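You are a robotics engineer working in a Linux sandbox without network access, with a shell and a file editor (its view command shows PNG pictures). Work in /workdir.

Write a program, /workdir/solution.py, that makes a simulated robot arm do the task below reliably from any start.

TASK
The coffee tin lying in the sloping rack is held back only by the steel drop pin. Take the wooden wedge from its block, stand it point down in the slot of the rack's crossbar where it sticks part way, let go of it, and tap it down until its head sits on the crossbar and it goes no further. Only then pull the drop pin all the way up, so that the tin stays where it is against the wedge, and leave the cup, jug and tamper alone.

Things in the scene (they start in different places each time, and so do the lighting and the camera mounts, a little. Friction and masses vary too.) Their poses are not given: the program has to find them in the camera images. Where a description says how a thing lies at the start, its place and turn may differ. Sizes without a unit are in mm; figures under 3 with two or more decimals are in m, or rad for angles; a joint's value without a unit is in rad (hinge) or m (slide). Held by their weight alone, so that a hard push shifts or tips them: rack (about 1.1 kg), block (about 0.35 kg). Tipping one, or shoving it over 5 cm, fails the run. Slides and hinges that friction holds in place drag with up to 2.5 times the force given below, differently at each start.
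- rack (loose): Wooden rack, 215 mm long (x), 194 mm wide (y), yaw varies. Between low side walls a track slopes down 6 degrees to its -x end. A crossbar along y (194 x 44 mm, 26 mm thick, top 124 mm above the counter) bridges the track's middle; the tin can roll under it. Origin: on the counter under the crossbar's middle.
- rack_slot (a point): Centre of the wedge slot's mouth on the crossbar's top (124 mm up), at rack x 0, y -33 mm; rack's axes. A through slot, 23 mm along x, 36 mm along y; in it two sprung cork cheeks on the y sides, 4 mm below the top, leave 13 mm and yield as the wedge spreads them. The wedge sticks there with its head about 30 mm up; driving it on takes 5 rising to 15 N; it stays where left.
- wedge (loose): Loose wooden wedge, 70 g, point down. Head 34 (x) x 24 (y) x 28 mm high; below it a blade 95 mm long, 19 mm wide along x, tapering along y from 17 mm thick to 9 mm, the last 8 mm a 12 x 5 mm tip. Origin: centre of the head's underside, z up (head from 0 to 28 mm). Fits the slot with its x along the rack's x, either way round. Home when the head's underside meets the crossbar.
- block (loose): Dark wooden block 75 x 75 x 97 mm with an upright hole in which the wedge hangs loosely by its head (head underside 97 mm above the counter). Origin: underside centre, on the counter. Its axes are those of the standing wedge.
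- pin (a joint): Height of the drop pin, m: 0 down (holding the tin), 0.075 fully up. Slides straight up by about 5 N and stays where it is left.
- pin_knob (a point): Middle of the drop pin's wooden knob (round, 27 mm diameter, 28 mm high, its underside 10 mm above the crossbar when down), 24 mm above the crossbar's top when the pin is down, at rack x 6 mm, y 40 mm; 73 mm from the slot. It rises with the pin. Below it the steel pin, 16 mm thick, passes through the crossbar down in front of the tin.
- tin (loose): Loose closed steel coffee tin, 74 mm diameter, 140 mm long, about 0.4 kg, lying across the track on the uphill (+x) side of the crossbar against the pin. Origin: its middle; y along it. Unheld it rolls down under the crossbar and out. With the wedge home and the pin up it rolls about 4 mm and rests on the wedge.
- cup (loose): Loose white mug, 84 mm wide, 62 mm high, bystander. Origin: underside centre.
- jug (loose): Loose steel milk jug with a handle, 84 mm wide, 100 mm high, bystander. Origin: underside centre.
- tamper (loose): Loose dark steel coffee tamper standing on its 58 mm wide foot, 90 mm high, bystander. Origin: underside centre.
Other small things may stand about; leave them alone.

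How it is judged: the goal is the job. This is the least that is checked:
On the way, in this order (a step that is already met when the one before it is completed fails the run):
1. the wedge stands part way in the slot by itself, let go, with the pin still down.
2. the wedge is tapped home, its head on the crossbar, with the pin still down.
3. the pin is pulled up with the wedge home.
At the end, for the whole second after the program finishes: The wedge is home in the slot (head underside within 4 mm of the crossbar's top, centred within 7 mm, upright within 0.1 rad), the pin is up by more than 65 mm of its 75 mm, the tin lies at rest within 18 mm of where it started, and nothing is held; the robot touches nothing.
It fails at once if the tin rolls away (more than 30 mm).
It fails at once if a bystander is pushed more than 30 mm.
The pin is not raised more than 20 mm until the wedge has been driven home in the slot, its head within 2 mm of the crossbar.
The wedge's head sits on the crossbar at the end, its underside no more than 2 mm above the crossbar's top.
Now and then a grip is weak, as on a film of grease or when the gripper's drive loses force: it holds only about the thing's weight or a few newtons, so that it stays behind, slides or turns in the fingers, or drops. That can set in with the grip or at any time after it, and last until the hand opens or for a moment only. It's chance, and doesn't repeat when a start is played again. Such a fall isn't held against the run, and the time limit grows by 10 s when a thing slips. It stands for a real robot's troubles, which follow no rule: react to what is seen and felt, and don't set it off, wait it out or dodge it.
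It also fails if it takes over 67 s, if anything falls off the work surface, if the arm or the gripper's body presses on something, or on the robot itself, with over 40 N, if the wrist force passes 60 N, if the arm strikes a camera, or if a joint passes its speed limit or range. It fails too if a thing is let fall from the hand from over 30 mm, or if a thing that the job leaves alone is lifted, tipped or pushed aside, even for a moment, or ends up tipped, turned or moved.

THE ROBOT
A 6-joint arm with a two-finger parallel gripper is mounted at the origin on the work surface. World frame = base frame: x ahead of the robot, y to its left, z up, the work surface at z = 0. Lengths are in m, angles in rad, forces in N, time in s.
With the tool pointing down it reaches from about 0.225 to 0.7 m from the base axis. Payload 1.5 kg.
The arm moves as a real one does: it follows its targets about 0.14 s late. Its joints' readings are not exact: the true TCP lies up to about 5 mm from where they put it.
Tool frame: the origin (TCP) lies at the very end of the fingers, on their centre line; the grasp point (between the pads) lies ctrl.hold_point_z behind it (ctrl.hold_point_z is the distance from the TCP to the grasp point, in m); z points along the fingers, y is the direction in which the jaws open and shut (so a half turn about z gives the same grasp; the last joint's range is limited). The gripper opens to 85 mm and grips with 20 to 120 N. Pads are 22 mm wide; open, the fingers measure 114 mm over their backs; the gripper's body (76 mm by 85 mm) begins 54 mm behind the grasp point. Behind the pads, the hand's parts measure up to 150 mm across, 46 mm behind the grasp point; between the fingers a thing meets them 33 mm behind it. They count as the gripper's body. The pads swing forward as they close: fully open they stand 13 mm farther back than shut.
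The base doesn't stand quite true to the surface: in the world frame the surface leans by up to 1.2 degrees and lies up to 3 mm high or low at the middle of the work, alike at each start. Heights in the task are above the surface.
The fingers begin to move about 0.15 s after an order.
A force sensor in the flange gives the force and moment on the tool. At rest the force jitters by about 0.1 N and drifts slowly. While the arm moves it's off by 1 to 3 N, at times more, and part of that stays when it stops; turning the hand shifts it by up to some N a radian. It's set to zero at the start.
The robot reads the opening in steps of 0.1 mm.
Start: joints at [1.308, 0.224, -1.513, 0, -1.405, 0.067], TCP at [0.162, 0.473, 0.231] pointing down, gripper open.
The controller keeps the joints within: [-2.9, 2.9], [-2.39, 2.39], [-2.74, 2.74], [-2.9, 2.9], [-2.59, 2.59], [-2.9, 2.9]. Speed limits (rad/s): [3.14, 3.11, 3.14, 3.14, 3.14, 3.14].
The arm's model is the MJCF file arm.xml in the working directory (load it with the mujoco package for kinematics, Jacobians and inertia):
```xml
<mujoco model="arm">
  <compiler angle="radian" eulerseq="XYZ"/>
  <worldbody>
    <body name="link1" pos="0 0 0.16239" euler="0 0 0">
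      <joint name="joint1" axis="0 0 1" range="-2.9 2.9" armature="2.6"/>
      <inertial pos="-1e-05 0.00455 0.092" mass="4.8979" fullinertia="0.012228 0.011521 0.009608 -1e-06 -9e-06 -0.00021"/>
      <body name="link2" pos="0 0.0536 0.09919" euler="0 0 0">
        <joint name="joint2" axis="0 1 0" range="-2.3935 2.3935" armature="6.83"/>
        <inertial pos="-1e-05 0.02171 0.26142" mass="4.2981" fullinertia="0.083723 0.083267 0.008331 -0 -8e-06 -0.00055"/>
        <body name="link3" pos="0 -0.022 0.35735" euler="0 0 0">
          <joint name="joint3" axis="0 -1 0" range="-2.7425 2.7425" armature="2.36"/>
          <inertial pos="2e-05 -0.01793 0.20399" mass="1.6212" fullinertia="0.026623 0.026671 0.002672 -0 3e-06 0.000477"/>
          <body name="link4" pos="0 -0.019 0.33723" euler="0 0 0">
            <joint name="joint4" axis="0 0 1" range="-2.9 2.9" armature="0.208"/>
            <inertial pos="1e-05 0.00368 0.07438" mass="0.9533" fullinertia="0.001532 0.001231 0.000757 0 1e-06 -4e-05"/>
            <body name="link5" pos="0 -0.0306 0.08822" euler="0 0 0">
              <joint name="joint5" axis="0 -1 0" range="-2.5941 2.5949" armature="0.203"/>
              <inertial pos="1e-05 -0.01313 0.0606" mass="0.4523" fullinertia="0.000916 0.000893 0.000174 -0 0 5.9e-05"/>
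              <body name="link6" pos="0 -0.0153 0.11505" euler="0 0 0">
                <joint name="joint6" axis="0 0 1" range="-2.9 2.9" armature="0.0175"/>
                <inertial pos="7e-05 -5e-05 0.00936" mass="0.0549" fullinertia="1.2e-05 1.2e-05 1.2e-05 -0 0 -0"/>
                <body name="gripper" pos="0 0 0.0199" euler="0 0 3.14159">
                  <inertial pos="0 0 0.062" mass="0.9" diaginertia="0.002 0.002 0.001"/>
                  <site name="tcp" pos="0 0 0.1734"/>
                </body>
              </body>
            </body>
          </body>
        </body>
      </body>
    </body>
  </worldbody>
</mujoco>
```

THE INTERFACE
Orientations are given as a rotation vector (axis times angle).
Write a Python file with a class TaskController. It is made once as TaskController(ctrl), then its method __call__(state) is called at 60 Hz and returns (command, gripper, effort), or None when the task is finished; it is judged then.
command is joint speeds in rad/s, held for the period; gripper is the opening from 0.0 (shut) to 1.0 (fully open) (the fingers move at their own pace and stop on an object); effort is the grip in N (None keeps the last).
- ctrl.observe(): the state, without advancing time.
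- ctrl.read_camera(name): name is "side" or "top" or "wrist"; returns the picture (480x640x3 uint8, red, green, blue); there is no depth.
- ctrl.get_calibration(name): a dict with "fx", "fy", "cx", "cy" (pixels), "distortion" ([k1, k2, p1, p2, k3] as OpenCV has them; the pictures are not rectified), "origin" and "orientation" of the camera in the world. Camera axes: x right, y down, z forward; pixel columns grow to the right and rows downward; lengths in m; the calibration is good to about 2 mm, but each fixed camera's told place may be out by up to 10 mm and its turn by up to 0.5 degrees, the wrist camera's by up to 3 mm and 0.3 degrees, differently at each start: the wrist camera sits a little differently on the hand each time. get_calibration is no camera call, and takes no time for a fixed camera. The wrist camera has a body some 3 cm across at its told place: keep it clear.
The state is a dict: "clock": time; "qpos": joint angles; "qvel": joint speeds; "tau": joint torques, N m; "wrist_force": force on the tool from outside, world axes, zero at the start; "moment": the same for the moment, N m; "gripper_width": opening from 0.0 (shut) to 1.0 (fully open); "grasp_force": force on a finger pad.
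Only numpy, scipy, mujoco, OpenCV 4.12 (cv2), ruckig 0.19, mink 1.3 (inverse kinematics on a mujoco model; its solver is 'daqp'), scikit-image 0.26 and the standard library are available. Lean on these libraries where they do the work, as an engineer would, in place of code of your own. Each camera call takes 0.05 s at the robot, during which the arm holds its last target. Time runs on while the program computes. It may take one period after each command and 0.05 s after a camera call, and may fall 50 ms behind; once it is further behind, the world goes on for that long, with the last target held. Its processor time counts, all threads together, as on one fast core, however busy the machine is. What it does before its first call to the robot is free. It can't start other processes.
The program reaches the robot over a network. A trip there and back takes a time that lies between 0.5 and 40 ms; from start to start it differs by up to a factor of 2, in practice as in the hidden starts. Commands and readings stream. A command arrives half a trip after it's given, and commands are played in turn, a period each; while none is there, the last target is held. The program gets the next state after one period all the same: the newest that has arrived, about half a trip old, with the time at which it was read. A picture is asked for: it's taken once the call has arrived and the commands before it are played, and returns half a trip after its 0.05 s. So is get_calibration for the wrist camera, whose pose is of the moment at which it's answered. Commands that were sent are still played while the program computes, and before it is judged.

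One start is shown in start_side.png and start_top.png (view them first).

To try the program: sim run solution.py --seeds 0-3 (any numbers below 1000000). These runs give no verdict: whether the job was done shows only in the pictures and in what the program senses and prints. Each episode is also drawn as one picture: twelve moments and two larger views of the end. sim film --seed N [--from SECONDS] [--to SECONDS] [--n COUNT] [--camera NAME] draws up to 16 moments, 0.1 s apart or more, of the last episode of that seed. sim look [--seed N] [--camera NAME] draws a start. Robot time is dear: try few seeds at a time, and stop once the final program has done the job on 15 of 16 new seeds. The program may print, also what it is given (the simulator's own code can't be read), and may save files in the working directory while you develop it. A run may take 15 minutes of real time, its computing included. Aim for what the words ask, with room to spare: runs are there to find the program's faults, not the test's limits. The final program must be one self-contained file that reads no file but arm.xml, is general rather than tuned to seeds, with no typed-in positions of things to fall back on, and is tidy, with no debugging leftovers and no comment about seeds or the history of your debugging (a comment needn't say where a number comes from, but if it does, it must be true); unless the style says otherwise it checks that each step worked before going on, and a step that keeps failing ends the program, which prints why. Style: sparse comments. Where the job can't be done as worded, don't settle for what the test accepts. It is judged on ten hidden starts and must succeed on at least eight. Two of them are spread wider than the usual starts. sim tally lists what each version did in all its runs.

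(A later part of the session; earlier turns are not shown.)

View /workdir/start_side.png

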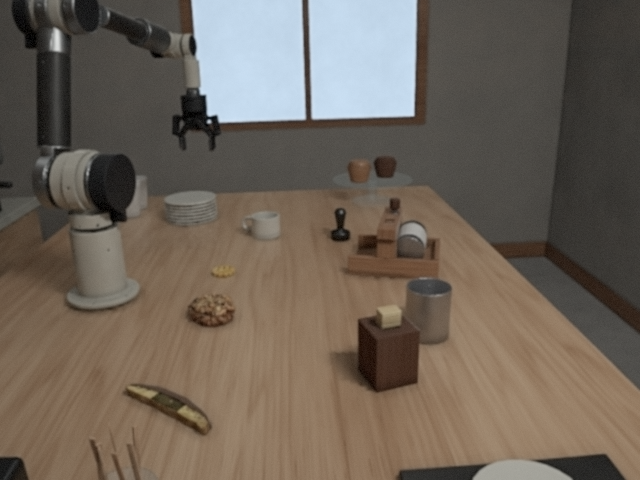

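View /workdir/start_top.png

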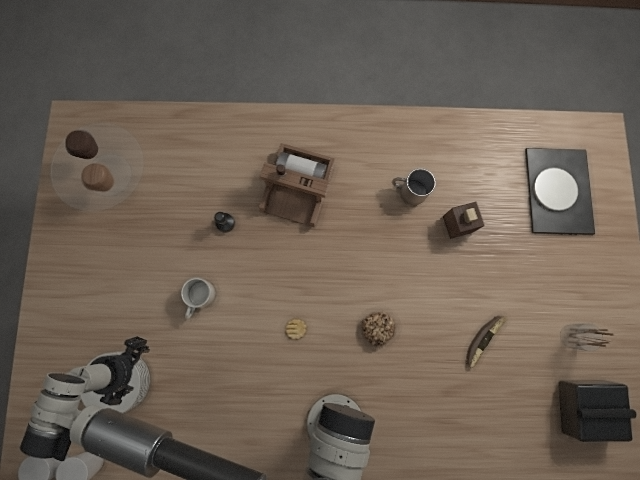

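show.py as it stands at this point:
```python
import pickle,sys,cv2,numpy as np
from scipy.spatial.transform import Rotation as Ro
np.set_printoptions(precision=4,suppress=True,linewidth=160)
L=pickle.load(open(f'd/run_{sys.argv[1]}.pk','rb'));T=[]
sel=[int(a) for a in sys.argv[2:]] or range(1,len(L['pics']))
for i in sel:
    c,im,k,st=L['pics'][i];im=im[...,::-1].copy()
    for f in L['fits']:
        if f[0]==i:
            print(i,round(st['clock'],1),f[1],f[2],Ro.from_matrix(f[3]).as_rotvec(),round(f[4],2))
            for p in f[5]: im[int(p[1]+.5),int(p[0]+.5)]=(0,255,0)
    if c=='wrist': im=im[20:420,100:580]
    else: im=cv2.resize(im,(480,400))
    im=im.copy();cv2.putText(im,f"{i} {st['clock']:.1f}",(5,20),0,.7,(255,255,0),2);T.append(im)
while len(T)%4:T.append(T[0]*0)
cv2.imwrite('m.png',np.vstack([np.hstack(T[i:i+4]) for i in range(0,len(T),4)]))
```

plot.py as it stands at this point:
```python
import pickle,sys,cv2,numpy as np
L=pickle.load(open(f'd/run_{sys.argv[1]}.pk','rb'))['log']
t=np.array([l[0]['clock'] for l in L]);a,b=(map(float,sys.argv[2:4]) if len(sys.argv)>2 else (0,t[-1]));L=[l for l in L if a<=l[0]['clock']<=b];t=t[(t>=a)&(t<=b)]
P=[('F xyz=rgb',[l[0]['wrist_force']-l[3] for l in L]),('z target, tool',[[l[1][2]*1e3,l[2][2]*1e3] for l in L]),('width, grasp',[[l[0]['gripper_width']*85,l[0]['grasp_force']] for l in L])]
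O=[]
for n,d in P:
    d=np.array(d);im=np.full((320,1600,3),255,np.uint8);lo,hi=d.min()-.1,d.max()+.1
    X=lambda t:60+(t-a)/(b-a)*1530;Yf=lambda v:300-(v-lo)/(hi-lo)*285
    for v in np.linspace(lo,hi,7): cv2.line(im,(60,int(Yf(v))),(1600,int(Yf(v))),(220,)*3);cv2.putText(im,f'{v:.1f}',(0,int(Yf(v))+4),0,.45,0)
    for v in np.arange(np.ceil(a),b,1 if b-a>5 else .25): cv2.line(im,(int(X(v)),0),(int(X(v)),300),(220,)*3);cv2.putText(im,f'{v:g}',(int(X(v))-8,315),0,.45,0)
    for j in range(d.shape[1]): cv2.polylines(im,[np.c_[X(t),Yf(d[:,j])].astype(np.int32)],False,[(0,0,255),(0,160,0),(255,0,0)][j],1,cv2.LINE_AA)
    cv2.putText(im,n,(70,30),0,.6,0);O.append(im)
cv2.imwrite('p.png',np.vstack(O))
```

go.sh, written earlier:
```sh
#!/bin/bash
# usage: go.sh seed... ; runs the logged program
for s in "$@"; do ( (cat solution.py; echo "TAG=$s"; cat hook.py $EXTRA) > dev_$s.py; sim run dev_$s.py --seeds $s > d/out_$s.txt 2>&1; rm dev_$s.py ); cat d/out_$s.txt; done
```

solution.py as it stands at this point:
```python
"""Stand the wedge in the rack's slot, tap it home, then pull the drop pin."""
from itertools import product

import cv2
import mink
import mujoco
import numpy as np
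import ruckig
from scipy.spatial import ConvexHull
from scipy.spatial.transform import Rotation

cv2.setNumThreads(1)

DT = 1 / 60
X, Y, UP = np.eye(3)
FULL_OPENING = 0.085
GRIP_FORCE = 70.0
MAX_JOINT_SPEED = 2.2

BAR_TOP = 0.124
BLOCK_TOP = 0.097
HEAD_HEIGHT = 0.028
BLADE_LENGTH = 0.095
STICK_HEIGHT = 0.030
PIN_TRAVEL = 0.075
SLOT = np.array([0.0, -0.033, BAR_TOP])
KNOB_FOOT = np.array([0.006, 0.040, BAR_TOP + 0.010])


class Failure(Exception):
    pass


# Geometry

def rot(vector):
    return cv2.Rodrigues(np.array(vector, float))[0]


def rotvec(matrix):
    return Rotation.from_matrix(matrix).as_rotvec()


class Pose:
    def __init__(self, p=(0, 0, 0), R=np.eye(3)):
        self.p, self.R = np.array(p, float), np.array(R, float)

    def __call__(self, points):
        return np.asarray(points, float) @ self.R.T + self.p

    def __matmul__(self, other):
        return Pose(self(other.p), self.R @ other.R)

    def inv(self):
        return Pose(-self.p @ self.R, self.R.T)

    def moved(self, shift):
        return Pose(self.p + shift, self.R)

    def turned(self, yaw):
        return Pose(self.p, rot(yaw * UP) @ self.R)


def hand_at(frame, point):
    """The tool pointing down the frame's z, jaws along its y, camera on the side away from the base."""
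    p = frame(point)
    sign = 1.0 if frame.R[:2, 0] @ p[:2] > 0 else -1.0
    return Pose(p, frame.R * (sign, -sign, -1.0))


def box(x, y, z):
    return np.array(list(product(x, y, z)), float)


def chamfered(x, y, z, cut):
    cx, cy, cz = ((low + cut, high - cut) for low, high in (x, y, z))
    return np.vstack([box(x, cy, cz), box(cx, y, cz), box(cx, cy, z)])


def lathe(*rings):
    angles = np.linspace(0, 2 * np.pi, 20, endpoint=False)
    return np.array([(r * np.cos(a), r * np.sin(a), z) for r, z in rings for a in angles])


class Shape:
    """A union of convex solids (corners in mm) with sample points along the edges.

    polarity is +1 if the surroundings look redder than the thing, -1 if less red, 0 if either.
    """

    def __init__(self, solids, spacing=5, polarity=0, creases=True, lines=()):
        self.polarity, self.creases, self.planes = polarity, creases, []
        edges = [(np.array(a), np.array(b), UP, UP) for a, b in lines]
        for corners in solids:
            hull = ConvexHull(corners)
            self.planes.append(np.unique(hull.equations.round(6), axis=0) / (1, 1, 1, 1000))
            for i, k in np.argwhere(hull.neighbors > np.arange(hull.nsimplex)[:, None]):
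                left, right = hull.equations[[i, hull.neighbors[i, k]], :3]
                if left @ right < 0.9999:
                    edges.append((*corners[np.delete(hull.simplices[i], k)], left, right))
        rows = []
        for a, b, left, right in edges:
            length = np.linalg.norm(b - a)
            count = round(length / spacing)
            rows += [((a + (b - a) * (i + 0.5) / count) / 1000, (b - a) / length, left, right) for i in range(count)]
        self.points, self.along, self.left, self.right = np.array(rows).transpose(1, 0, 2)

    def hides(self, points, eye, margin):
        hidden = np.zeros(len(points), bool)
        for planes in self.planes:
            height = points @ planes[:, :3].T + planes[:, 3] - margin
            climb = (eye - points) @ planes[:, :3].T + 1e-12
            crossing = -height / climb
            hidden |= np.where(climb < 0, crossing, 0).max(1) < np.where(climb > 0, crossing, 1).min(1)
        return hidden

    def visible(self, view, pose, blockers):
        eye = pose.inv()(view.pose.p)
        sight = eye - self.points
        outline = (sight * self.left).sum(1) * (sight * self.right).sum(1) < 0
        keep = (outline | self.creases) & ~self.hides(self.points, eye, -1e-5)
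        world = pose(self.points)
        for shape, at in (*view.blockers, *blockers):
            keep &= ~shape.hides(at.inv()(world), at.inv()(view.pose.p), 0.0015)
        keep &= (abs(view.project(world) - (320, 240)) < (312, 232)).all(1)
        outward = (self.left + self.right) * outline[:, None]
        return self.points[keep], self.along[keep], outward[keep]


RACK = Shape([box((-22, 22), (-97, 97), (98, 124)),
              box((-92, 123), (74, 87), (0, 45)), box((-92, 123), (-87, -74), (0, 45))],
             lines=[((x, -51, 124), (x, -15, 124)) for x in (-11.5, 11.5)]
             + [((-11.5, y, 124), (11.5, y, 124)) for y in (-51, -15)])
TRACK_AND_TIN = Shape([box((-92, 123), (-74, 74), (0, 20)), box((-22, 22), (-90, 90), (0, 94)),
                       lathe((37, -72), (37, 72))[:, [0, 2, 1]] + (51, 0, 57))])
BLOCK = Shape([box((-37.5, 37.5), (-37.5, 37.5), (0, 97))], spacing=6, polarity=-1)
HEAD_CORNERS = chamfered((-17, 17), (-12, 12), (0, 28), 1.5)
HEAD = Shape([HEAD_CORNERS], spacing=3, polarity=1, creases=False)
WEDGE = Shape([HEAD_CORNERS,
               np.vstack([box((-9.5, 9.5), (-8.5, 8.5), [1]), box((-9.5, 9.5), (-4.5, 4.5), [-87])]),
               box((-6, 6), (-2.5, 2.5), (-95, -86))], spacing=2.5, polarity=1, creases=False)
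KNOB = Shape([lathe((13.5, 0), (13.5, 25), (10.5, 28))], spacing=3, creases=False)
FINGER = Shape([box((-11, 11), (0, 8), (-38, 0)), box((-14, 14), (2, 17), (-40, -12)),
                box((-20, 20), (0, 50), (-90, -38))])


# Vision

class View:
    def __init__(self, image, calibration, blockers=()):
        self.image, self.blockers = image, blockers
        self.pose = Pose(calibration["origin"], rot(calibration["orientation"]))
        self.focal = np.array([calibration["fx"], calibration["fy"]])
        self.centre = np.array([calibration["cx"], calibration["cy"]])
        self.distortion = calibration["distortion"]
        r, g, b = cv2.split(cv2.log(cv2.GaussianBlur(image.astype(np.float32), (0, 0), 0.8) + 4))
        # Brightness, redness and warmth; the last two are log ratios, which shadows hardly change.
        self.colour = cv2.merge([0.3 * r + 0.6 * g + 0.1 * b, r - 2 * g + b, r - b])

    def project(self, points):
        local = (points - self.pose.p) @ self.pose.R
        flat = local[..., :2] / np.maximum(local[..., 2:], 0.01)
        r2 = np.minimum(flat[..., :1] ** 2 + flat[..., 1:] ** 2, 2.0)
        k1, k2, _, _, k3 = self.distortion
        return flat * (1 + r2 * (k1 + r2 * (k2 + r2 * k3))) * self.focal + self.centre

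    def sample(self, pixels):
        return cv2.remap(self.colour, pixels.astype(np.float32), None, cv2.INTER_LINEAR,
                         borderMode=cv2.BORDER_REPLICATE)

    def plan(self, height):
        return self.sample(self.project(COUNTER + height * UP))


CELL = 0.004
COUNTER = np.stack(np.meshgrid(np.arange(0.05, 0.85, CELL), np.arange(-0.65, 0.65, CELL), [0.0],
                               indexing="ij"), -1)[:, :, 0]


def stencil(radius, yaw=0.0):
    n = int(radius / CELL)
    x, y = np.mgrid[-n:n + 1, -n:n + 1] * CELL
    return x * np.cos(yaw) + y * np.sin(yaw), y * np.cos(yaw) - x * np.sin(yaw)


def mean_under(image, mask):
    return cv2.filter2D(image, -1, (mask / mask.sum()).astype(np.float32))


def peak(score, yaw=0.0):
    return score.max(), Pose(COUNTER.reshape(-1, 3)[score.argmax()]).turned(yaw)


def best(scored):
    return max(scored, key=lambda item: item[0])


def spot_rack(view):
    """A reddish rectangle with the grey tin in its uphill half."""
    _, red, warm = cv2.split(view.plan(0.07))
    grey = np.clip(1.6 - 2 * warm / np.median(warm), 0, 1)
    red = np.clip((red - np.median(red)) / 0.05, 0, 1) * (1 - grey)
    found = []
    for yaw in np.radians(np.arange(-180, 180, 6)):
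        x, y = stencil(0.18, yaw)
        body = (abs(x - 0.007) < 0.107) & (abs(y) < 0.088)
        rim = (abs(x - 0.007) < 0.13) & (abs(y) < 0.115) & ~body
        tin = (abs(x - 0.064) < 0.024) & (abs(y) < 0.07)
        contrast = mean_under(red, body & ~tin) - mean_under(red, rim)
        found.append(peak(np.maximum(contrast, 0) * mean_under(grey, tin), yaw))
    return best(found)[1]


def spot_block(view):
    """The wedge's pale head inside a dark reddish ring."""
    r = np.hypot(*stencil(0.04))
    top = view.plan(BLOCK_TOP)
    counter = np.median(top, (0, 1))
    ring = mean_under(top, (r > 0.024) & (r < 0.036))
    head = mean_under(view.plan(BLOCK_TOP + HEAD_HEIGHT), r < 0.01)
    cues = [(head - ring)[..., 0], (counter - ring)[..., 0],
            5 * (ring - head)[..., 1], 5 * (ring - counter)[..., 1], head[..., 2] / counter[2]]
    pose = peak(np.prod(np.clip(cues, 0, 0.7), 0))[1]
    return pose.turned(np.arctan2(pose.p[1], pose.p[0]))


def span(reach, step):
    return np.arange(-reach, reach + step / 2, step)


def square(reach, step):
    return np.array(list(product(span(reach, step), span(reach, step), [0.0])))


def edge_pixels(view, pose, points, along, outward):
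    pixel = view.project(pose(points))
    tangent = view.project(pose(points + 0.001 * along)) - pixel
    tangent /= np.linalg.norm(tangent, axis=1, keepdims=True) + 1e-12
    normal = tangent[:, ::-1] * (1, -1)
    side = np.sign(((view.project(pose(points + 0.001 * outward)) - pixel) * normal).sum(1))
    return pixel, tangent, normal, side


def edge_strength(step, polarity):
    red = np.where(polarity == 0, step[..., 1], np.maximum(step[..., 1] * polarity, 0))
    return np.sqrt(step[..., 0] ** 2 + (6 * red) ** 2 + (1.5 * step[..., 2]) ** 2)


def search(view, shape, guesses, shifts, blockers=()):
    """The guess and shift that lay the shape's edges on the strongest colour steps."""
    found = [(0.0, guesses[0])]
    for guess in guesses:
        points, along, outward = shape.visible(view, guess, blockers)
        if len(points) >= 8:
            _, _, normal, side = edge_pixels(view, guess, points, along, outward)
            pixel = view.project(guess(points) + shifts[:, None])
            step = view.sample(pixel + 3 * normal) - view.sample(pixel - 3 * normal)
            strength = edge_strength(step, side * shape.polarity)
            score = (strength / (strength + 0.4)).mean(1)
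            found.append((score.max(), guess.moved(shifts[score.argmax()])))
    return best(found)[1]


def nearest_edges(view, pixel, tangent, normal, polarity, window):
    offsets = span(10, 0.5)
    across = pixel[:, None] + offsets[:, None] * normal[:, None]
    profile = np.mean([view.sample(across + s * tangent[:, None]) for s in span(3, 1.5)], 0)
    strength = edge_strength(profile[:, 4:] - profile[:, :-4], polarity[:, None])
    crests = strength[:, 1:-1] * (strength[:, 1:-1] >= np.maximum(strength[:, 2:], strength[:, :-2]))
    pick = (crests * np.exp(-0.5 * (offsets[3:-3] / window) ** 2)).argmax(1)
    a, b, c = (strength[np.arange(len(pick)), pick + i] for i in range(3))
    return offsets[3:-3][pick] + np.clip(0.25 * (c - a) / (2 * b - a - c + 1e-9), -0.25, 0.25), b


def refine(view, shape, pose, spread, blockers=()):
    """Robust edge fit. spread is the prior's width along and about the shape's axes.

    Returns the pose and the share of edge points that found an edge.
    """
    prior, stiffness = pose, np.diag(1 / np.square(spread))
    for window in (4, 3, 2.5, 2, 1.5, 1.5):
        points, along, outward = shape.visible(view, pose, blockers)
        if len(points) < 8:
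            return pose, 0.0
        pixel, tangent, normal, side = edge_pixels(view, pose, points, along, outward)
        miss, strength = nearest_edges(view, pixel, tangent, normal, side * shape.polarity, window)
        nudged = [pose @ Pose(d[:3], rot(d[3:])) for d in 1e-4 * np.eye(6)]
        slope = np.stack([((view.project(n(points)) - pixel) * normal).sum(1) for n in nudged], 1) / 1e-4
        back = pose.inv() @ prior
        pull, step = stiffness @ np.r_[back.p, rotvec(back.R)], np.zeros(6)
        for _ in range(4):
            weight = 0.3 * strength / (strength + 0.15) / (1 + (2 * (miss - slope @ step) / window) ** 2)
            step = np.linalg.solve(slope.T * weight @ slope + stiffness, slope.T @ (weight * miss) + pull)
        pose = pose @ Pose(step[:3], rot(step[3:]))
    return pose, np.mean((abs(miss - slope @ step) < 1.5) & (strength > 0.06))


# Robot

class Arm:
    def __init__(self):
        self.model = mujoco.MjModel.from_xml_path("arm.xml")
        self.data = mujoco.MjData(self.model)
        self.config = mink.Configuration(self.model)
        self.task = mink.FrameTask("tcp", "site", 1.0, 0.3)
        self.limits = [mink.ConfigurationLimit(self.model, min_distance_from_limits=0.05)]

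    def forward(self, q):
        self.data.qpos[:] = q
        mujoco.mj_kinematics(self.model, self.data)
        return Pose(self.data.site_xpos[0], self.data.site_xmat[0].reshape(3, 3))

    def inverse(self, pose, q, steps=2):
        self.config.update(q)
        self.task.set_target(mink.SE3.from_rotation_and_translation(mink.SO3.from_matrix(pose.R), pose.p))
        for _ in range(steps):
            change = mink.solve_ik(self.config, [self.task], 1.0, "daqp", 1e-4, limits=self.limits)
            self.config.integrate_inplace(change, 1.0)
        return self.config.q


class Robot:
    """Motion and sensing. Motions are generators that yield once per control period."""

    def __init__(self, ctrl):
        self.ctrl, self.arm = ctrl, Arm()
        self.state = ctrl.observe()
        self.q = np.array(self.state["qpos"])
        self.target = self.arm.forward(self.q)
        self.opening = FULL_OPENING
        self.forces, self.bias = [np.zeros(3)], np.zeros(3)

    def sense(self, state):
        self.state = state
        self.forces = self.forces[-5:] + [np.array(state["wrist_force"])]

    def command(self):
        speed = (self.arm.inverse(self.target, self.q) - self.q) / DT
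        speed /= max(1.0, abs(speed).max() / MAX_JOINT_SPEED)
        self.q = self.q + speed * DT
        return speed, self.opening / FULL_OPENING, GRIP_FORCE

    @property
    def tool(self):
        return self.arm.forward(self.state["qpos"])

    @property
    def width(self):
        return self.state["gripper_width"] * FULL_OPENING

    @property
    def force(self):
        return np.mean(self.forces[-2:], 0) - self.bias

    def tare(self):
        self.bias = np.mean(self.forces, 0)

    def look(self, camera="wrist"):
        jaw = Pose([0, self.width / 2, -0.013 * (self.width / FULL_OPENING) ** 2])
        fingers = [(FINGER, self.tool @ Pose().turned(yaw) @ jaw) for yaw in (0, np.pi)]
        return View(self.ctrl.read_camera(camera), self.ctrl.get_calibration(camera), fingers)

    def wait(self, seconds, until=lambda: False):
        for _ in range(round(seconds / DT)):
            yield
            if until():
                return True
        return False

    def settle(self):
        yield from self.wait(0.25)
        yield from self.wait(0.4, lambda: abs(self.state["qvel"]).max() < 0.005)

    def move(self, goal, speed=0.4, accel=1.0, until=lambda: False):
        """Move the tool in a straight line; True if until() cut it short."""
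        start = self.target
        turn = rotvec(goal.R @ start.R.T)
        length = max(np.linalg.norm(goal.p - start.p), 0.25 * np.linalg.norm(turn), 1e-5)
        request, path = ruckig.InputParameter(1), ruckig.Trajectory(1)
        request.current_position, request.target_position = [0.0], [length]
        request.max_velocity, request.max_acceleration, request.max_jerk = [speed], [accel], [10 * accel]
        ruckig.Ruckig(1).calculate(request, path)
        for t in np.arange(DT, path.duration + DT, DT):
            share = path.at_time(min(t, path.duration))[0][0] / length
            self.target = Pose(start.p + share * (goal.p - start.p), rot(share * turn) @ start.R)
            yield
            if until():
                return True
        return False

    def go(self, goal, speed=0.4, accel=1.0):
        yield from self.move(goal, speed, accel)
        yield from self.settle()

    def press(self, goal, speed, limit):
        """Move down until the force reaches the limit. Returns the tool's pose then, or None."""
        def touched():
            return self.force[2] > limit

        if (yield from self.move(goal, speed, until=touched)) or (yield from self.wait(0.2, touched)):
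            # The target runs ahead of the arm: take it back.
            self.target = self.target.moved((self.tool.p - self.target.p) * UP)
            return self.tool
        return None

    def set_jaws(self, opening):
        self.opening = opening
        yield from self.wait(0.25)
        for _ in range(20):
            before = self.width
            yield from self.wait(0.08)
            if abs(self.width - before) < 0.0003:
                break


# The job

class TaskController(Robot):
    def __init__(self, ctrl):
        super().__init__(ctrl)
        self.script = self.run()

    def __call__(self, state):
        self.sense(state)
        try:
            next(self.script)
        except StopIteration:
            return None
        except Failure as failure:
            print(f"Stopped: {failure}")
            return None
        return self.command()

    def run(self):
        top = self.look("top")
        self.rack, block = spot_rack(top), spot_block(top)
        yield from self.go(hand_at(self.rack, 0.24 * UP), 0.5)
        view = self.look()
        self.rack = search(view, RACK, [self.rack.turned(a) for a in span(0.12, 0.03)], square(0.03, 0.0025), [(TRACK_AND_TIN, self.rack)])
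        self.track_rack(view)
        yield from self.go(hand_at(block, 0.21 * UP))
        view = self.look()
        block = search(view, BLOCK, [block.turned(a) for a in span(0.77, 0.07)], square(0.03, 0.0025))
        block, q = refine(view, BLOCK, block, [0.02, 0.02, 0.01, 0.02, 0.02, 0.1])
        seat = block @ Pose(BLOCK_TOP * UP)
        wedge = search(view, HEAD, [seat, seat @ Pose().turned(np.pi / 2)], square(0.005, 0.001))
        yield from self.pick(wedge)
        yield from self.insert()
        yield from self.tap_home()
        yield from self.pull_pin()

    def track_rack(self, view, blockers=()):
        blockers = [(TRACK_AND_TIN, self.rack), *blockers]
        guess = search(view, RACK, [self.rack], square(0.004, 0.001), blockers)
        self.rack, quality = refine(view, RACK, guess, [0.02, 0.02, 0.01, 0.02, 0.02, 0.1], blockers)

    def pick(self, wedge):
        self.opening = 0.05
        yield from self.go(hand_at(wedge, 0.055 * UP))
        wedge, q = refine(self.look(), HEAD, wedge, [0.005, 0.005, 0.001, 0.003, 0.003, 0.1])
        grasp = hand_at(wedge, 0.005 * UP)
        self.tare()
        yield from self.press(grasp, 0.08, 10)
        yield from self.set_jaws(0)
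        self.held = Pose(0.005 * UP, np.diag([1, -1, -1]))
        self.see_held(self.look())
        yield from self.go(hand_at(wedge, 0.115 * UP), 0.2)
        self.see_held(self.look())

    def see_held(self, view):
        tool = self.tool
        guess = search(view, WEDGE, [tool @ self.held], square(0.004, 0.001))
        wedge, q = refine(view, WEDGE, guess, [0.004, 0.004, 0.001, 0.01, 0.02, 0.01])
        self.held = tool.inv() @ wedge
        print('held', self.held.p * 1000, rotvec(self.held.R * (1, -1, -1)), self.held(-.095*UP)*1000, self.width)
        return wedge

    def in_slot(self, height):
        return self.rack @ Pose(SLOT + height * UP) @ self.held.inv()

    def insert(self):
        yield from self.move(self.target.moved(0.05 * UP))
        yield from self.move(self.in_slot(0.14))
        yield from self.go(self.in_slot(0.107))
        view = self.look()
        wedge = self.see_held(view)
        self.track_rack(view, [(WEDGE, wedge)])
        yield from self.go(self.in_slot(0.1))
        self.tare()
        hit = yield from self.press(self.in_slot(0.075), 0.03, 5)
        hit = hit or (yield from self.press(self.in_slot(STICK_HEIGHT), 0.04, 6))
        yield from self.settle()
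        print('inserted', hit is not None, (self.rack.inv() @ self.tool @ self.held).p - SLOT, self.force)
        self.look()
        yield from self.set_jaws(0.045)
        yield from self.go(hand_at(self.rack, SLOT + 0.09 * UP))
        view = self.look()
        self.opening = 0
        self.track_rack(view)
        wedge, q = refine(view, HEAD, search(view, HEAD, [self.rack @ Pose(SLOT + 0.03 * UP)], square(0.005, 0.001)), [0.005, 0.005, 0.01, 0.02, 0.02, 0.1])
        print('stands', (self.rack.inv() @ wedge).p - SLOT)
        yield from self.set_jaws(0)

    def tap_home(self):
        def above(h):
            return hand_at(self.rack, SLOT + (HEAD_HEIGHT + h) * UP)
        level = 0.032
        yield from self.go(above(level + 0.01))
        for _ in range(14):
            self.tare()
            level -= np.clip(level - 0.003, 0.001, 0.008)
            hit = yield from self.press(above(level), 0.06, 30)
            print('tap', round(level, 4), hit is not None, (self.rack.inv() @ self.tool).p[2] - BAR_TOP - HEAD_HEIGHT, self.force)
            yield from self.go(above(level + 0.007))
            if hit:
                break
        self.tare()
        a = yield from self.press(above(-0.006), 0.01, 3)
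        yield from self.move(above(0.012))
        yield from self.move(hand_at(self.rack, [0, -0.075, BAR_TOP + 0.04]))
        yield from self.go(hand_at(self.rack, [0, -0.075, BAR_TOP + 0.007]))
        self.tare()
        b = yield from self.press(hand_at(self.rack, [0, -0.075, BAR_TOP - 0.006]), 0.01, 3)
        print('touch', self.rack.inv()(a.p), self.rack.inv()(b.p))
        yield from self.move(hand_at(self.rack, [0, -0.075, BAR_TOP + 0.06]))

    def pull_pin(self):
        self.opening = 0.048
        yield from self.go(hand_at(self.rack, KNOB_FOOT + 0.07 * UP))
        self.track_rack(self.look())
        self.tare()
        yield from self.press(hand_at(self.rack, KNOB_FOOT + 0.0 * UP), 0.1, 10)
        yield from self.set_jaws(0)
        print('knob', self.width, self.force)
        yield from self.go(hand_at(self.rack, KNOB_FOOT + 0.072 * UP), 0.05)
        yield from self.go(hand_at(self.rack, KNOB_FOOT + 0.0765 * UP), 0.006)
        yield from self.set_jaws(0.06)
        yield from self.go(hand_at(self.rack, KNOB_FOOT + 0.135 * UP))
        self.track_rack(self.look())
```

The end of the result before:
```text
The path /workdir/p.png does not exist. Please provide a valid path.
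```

```bash
cd /workdir; sed -i 's/+ (51, 0, 57))\])/+ (51, 0, 57)])/' solution.py; sed -i '2a python -c "import solution" || exit 1' go.sh; ./go.sh 0 && python show.py 0 && python plot.py 0
```

View /workdir/m.png

View /workdir/p.png

```text
seed 0: ran (42.63 s, 1.18 s of it while the program computed)
  peaks (forces smoothed over 0.04 s; joint_speed as a share of its limit): {'wrist_N': 10.62, 'joint_speed': 0.48}
  printed:
    held [-0.3182 -0.3147  4.5517] [-0.0071  0.0051 -0.0007] [ 0.1627  0.362  99.5481] 0.022548887587822017
    held [ 0.001  -0.7956  4.5313] [ 0.0004  0.0176 -0.0005] [ 1.6775 -0.8363 99.5165] 0.022548887587822017
    held [-0.8475 -0.6958  5.2393] [ 0.0024 -0.003  -0.    ] [ -1.1334  -0.9228 100.2386] 0.022548887587822017
    inserted False [ 0.0003 -0.0003  0.0306] [-1.2895 -0.3991  0.6963]
    stands [0.0011 0.0006 0.0306]
    tap 0.024 False 0.02552940779245946 [-0.3914 -0.986   6.2377]
    tap 0.016 False 0.020859639355755768 [0.3094 0.5912 6.4999]
    tap 0.008 False 0.012813839647224181 [0.8044 0.3789 8.8167]
    tap 0.003 False 0.010084746306593614 [ 1.6224 -0.4091  8.6416]
    tap 0.002 False 0.007654179804302132 [-0.6774 -1.3674  9.1074]
    tap 0.001 False 0.006539138493207527 [-1.2721 -0.9887  8.1802]
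    tap 0.0 False 0.006208857808846249 [1.4645 0.1815 7.841 ]
    tap -0.001 False 0.0044647558150404075 [ 1.5879 -0.3757  9.215 ]
    tap -0.002 False 0.0033278435246771286 [-1.7857 -0.8848  8.266 ]
    tap -0.003 False 0.0032095980475295126 [-0.007   0.1453  7.6246]
    tap -0.004 False 0.0015557387078524408 [ 0.0002 -0.8055  9.4659]
    tap -0.005 False 0.000542641754487868 [-4.186  -0.244   6.5568]
    tap -0.006 False -5.2206365612764843e-05 [-3.1321  0.348   6.2589]
    tap -0.007 False -0.0005790048934185867 [-3.412  -0.3415  4.4952]
    Traceback (most recent call last):
      File "/workdir/dev_0.py", line 555, in __call__
        try: r=super().__call__(st)
               ~~~~~~~~~~~~~~~~^^^^
      File "/workdir/dev_0.py", line 426, in __call__
        next(self.script)
        ~~~~^^^^^^^^^^^^^
      File "/workdir/dev_0.py", line 449, in run
        yield from self.tap_home()
      File "/workdir/dev_0.py", line 524, in tap_home
        print('touch', self.rack.inv()(a.p), self.rack.inv()(b.p))
                                       ^^^
    AttributeError: 'NoneType' object has no attribute 'p'
seed 0 drawn, picture: /workdir/pics/film_6_0.png
1 run
1 3.1 RACK [ 0.5698 -0.0008 -0.0046] [ 0.0119  0.0196 -0.291 ] 0.91
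2 5.1 BLOCK [ 0.4964 -0.3358 -0.009 ] [ 0.009   0.0163 -1.2299] 0.94
3 7.0 HEAD [ 0.4961 -0.3383  0.0887] [0.0168 0.0047 0.3552] 0.96
4 8.5 WEDGE [ 0.4962 -0.3384  0.0899] [ 0.0097 -0.003   0.3558] 0.5
5 9.9 WEDGE [ 0.4968 -0.3391  0.199 ] [ 0.0209 -0.0134  0.3561] 0.93
6 12.6 WEDGE [ 0.5639 -0.0358  0.2262] [ 0.0167  0.0384 -0.2916] 0.98
6 12.6 RACK [ 0.5695 -0.0004 -0.0045] [ 0.0177  0.0215 -0.2928] 0.93
8 17.9 RACK [ 0.5693 -0.0007 -0.0043] [ 0.0181  0.0228 -0.2928] 0.87
8 17.9 HEAD [ 0.5641 -0.0354  0.1498] [ 0.0127  0.0226 -0.2847] 0.98
```

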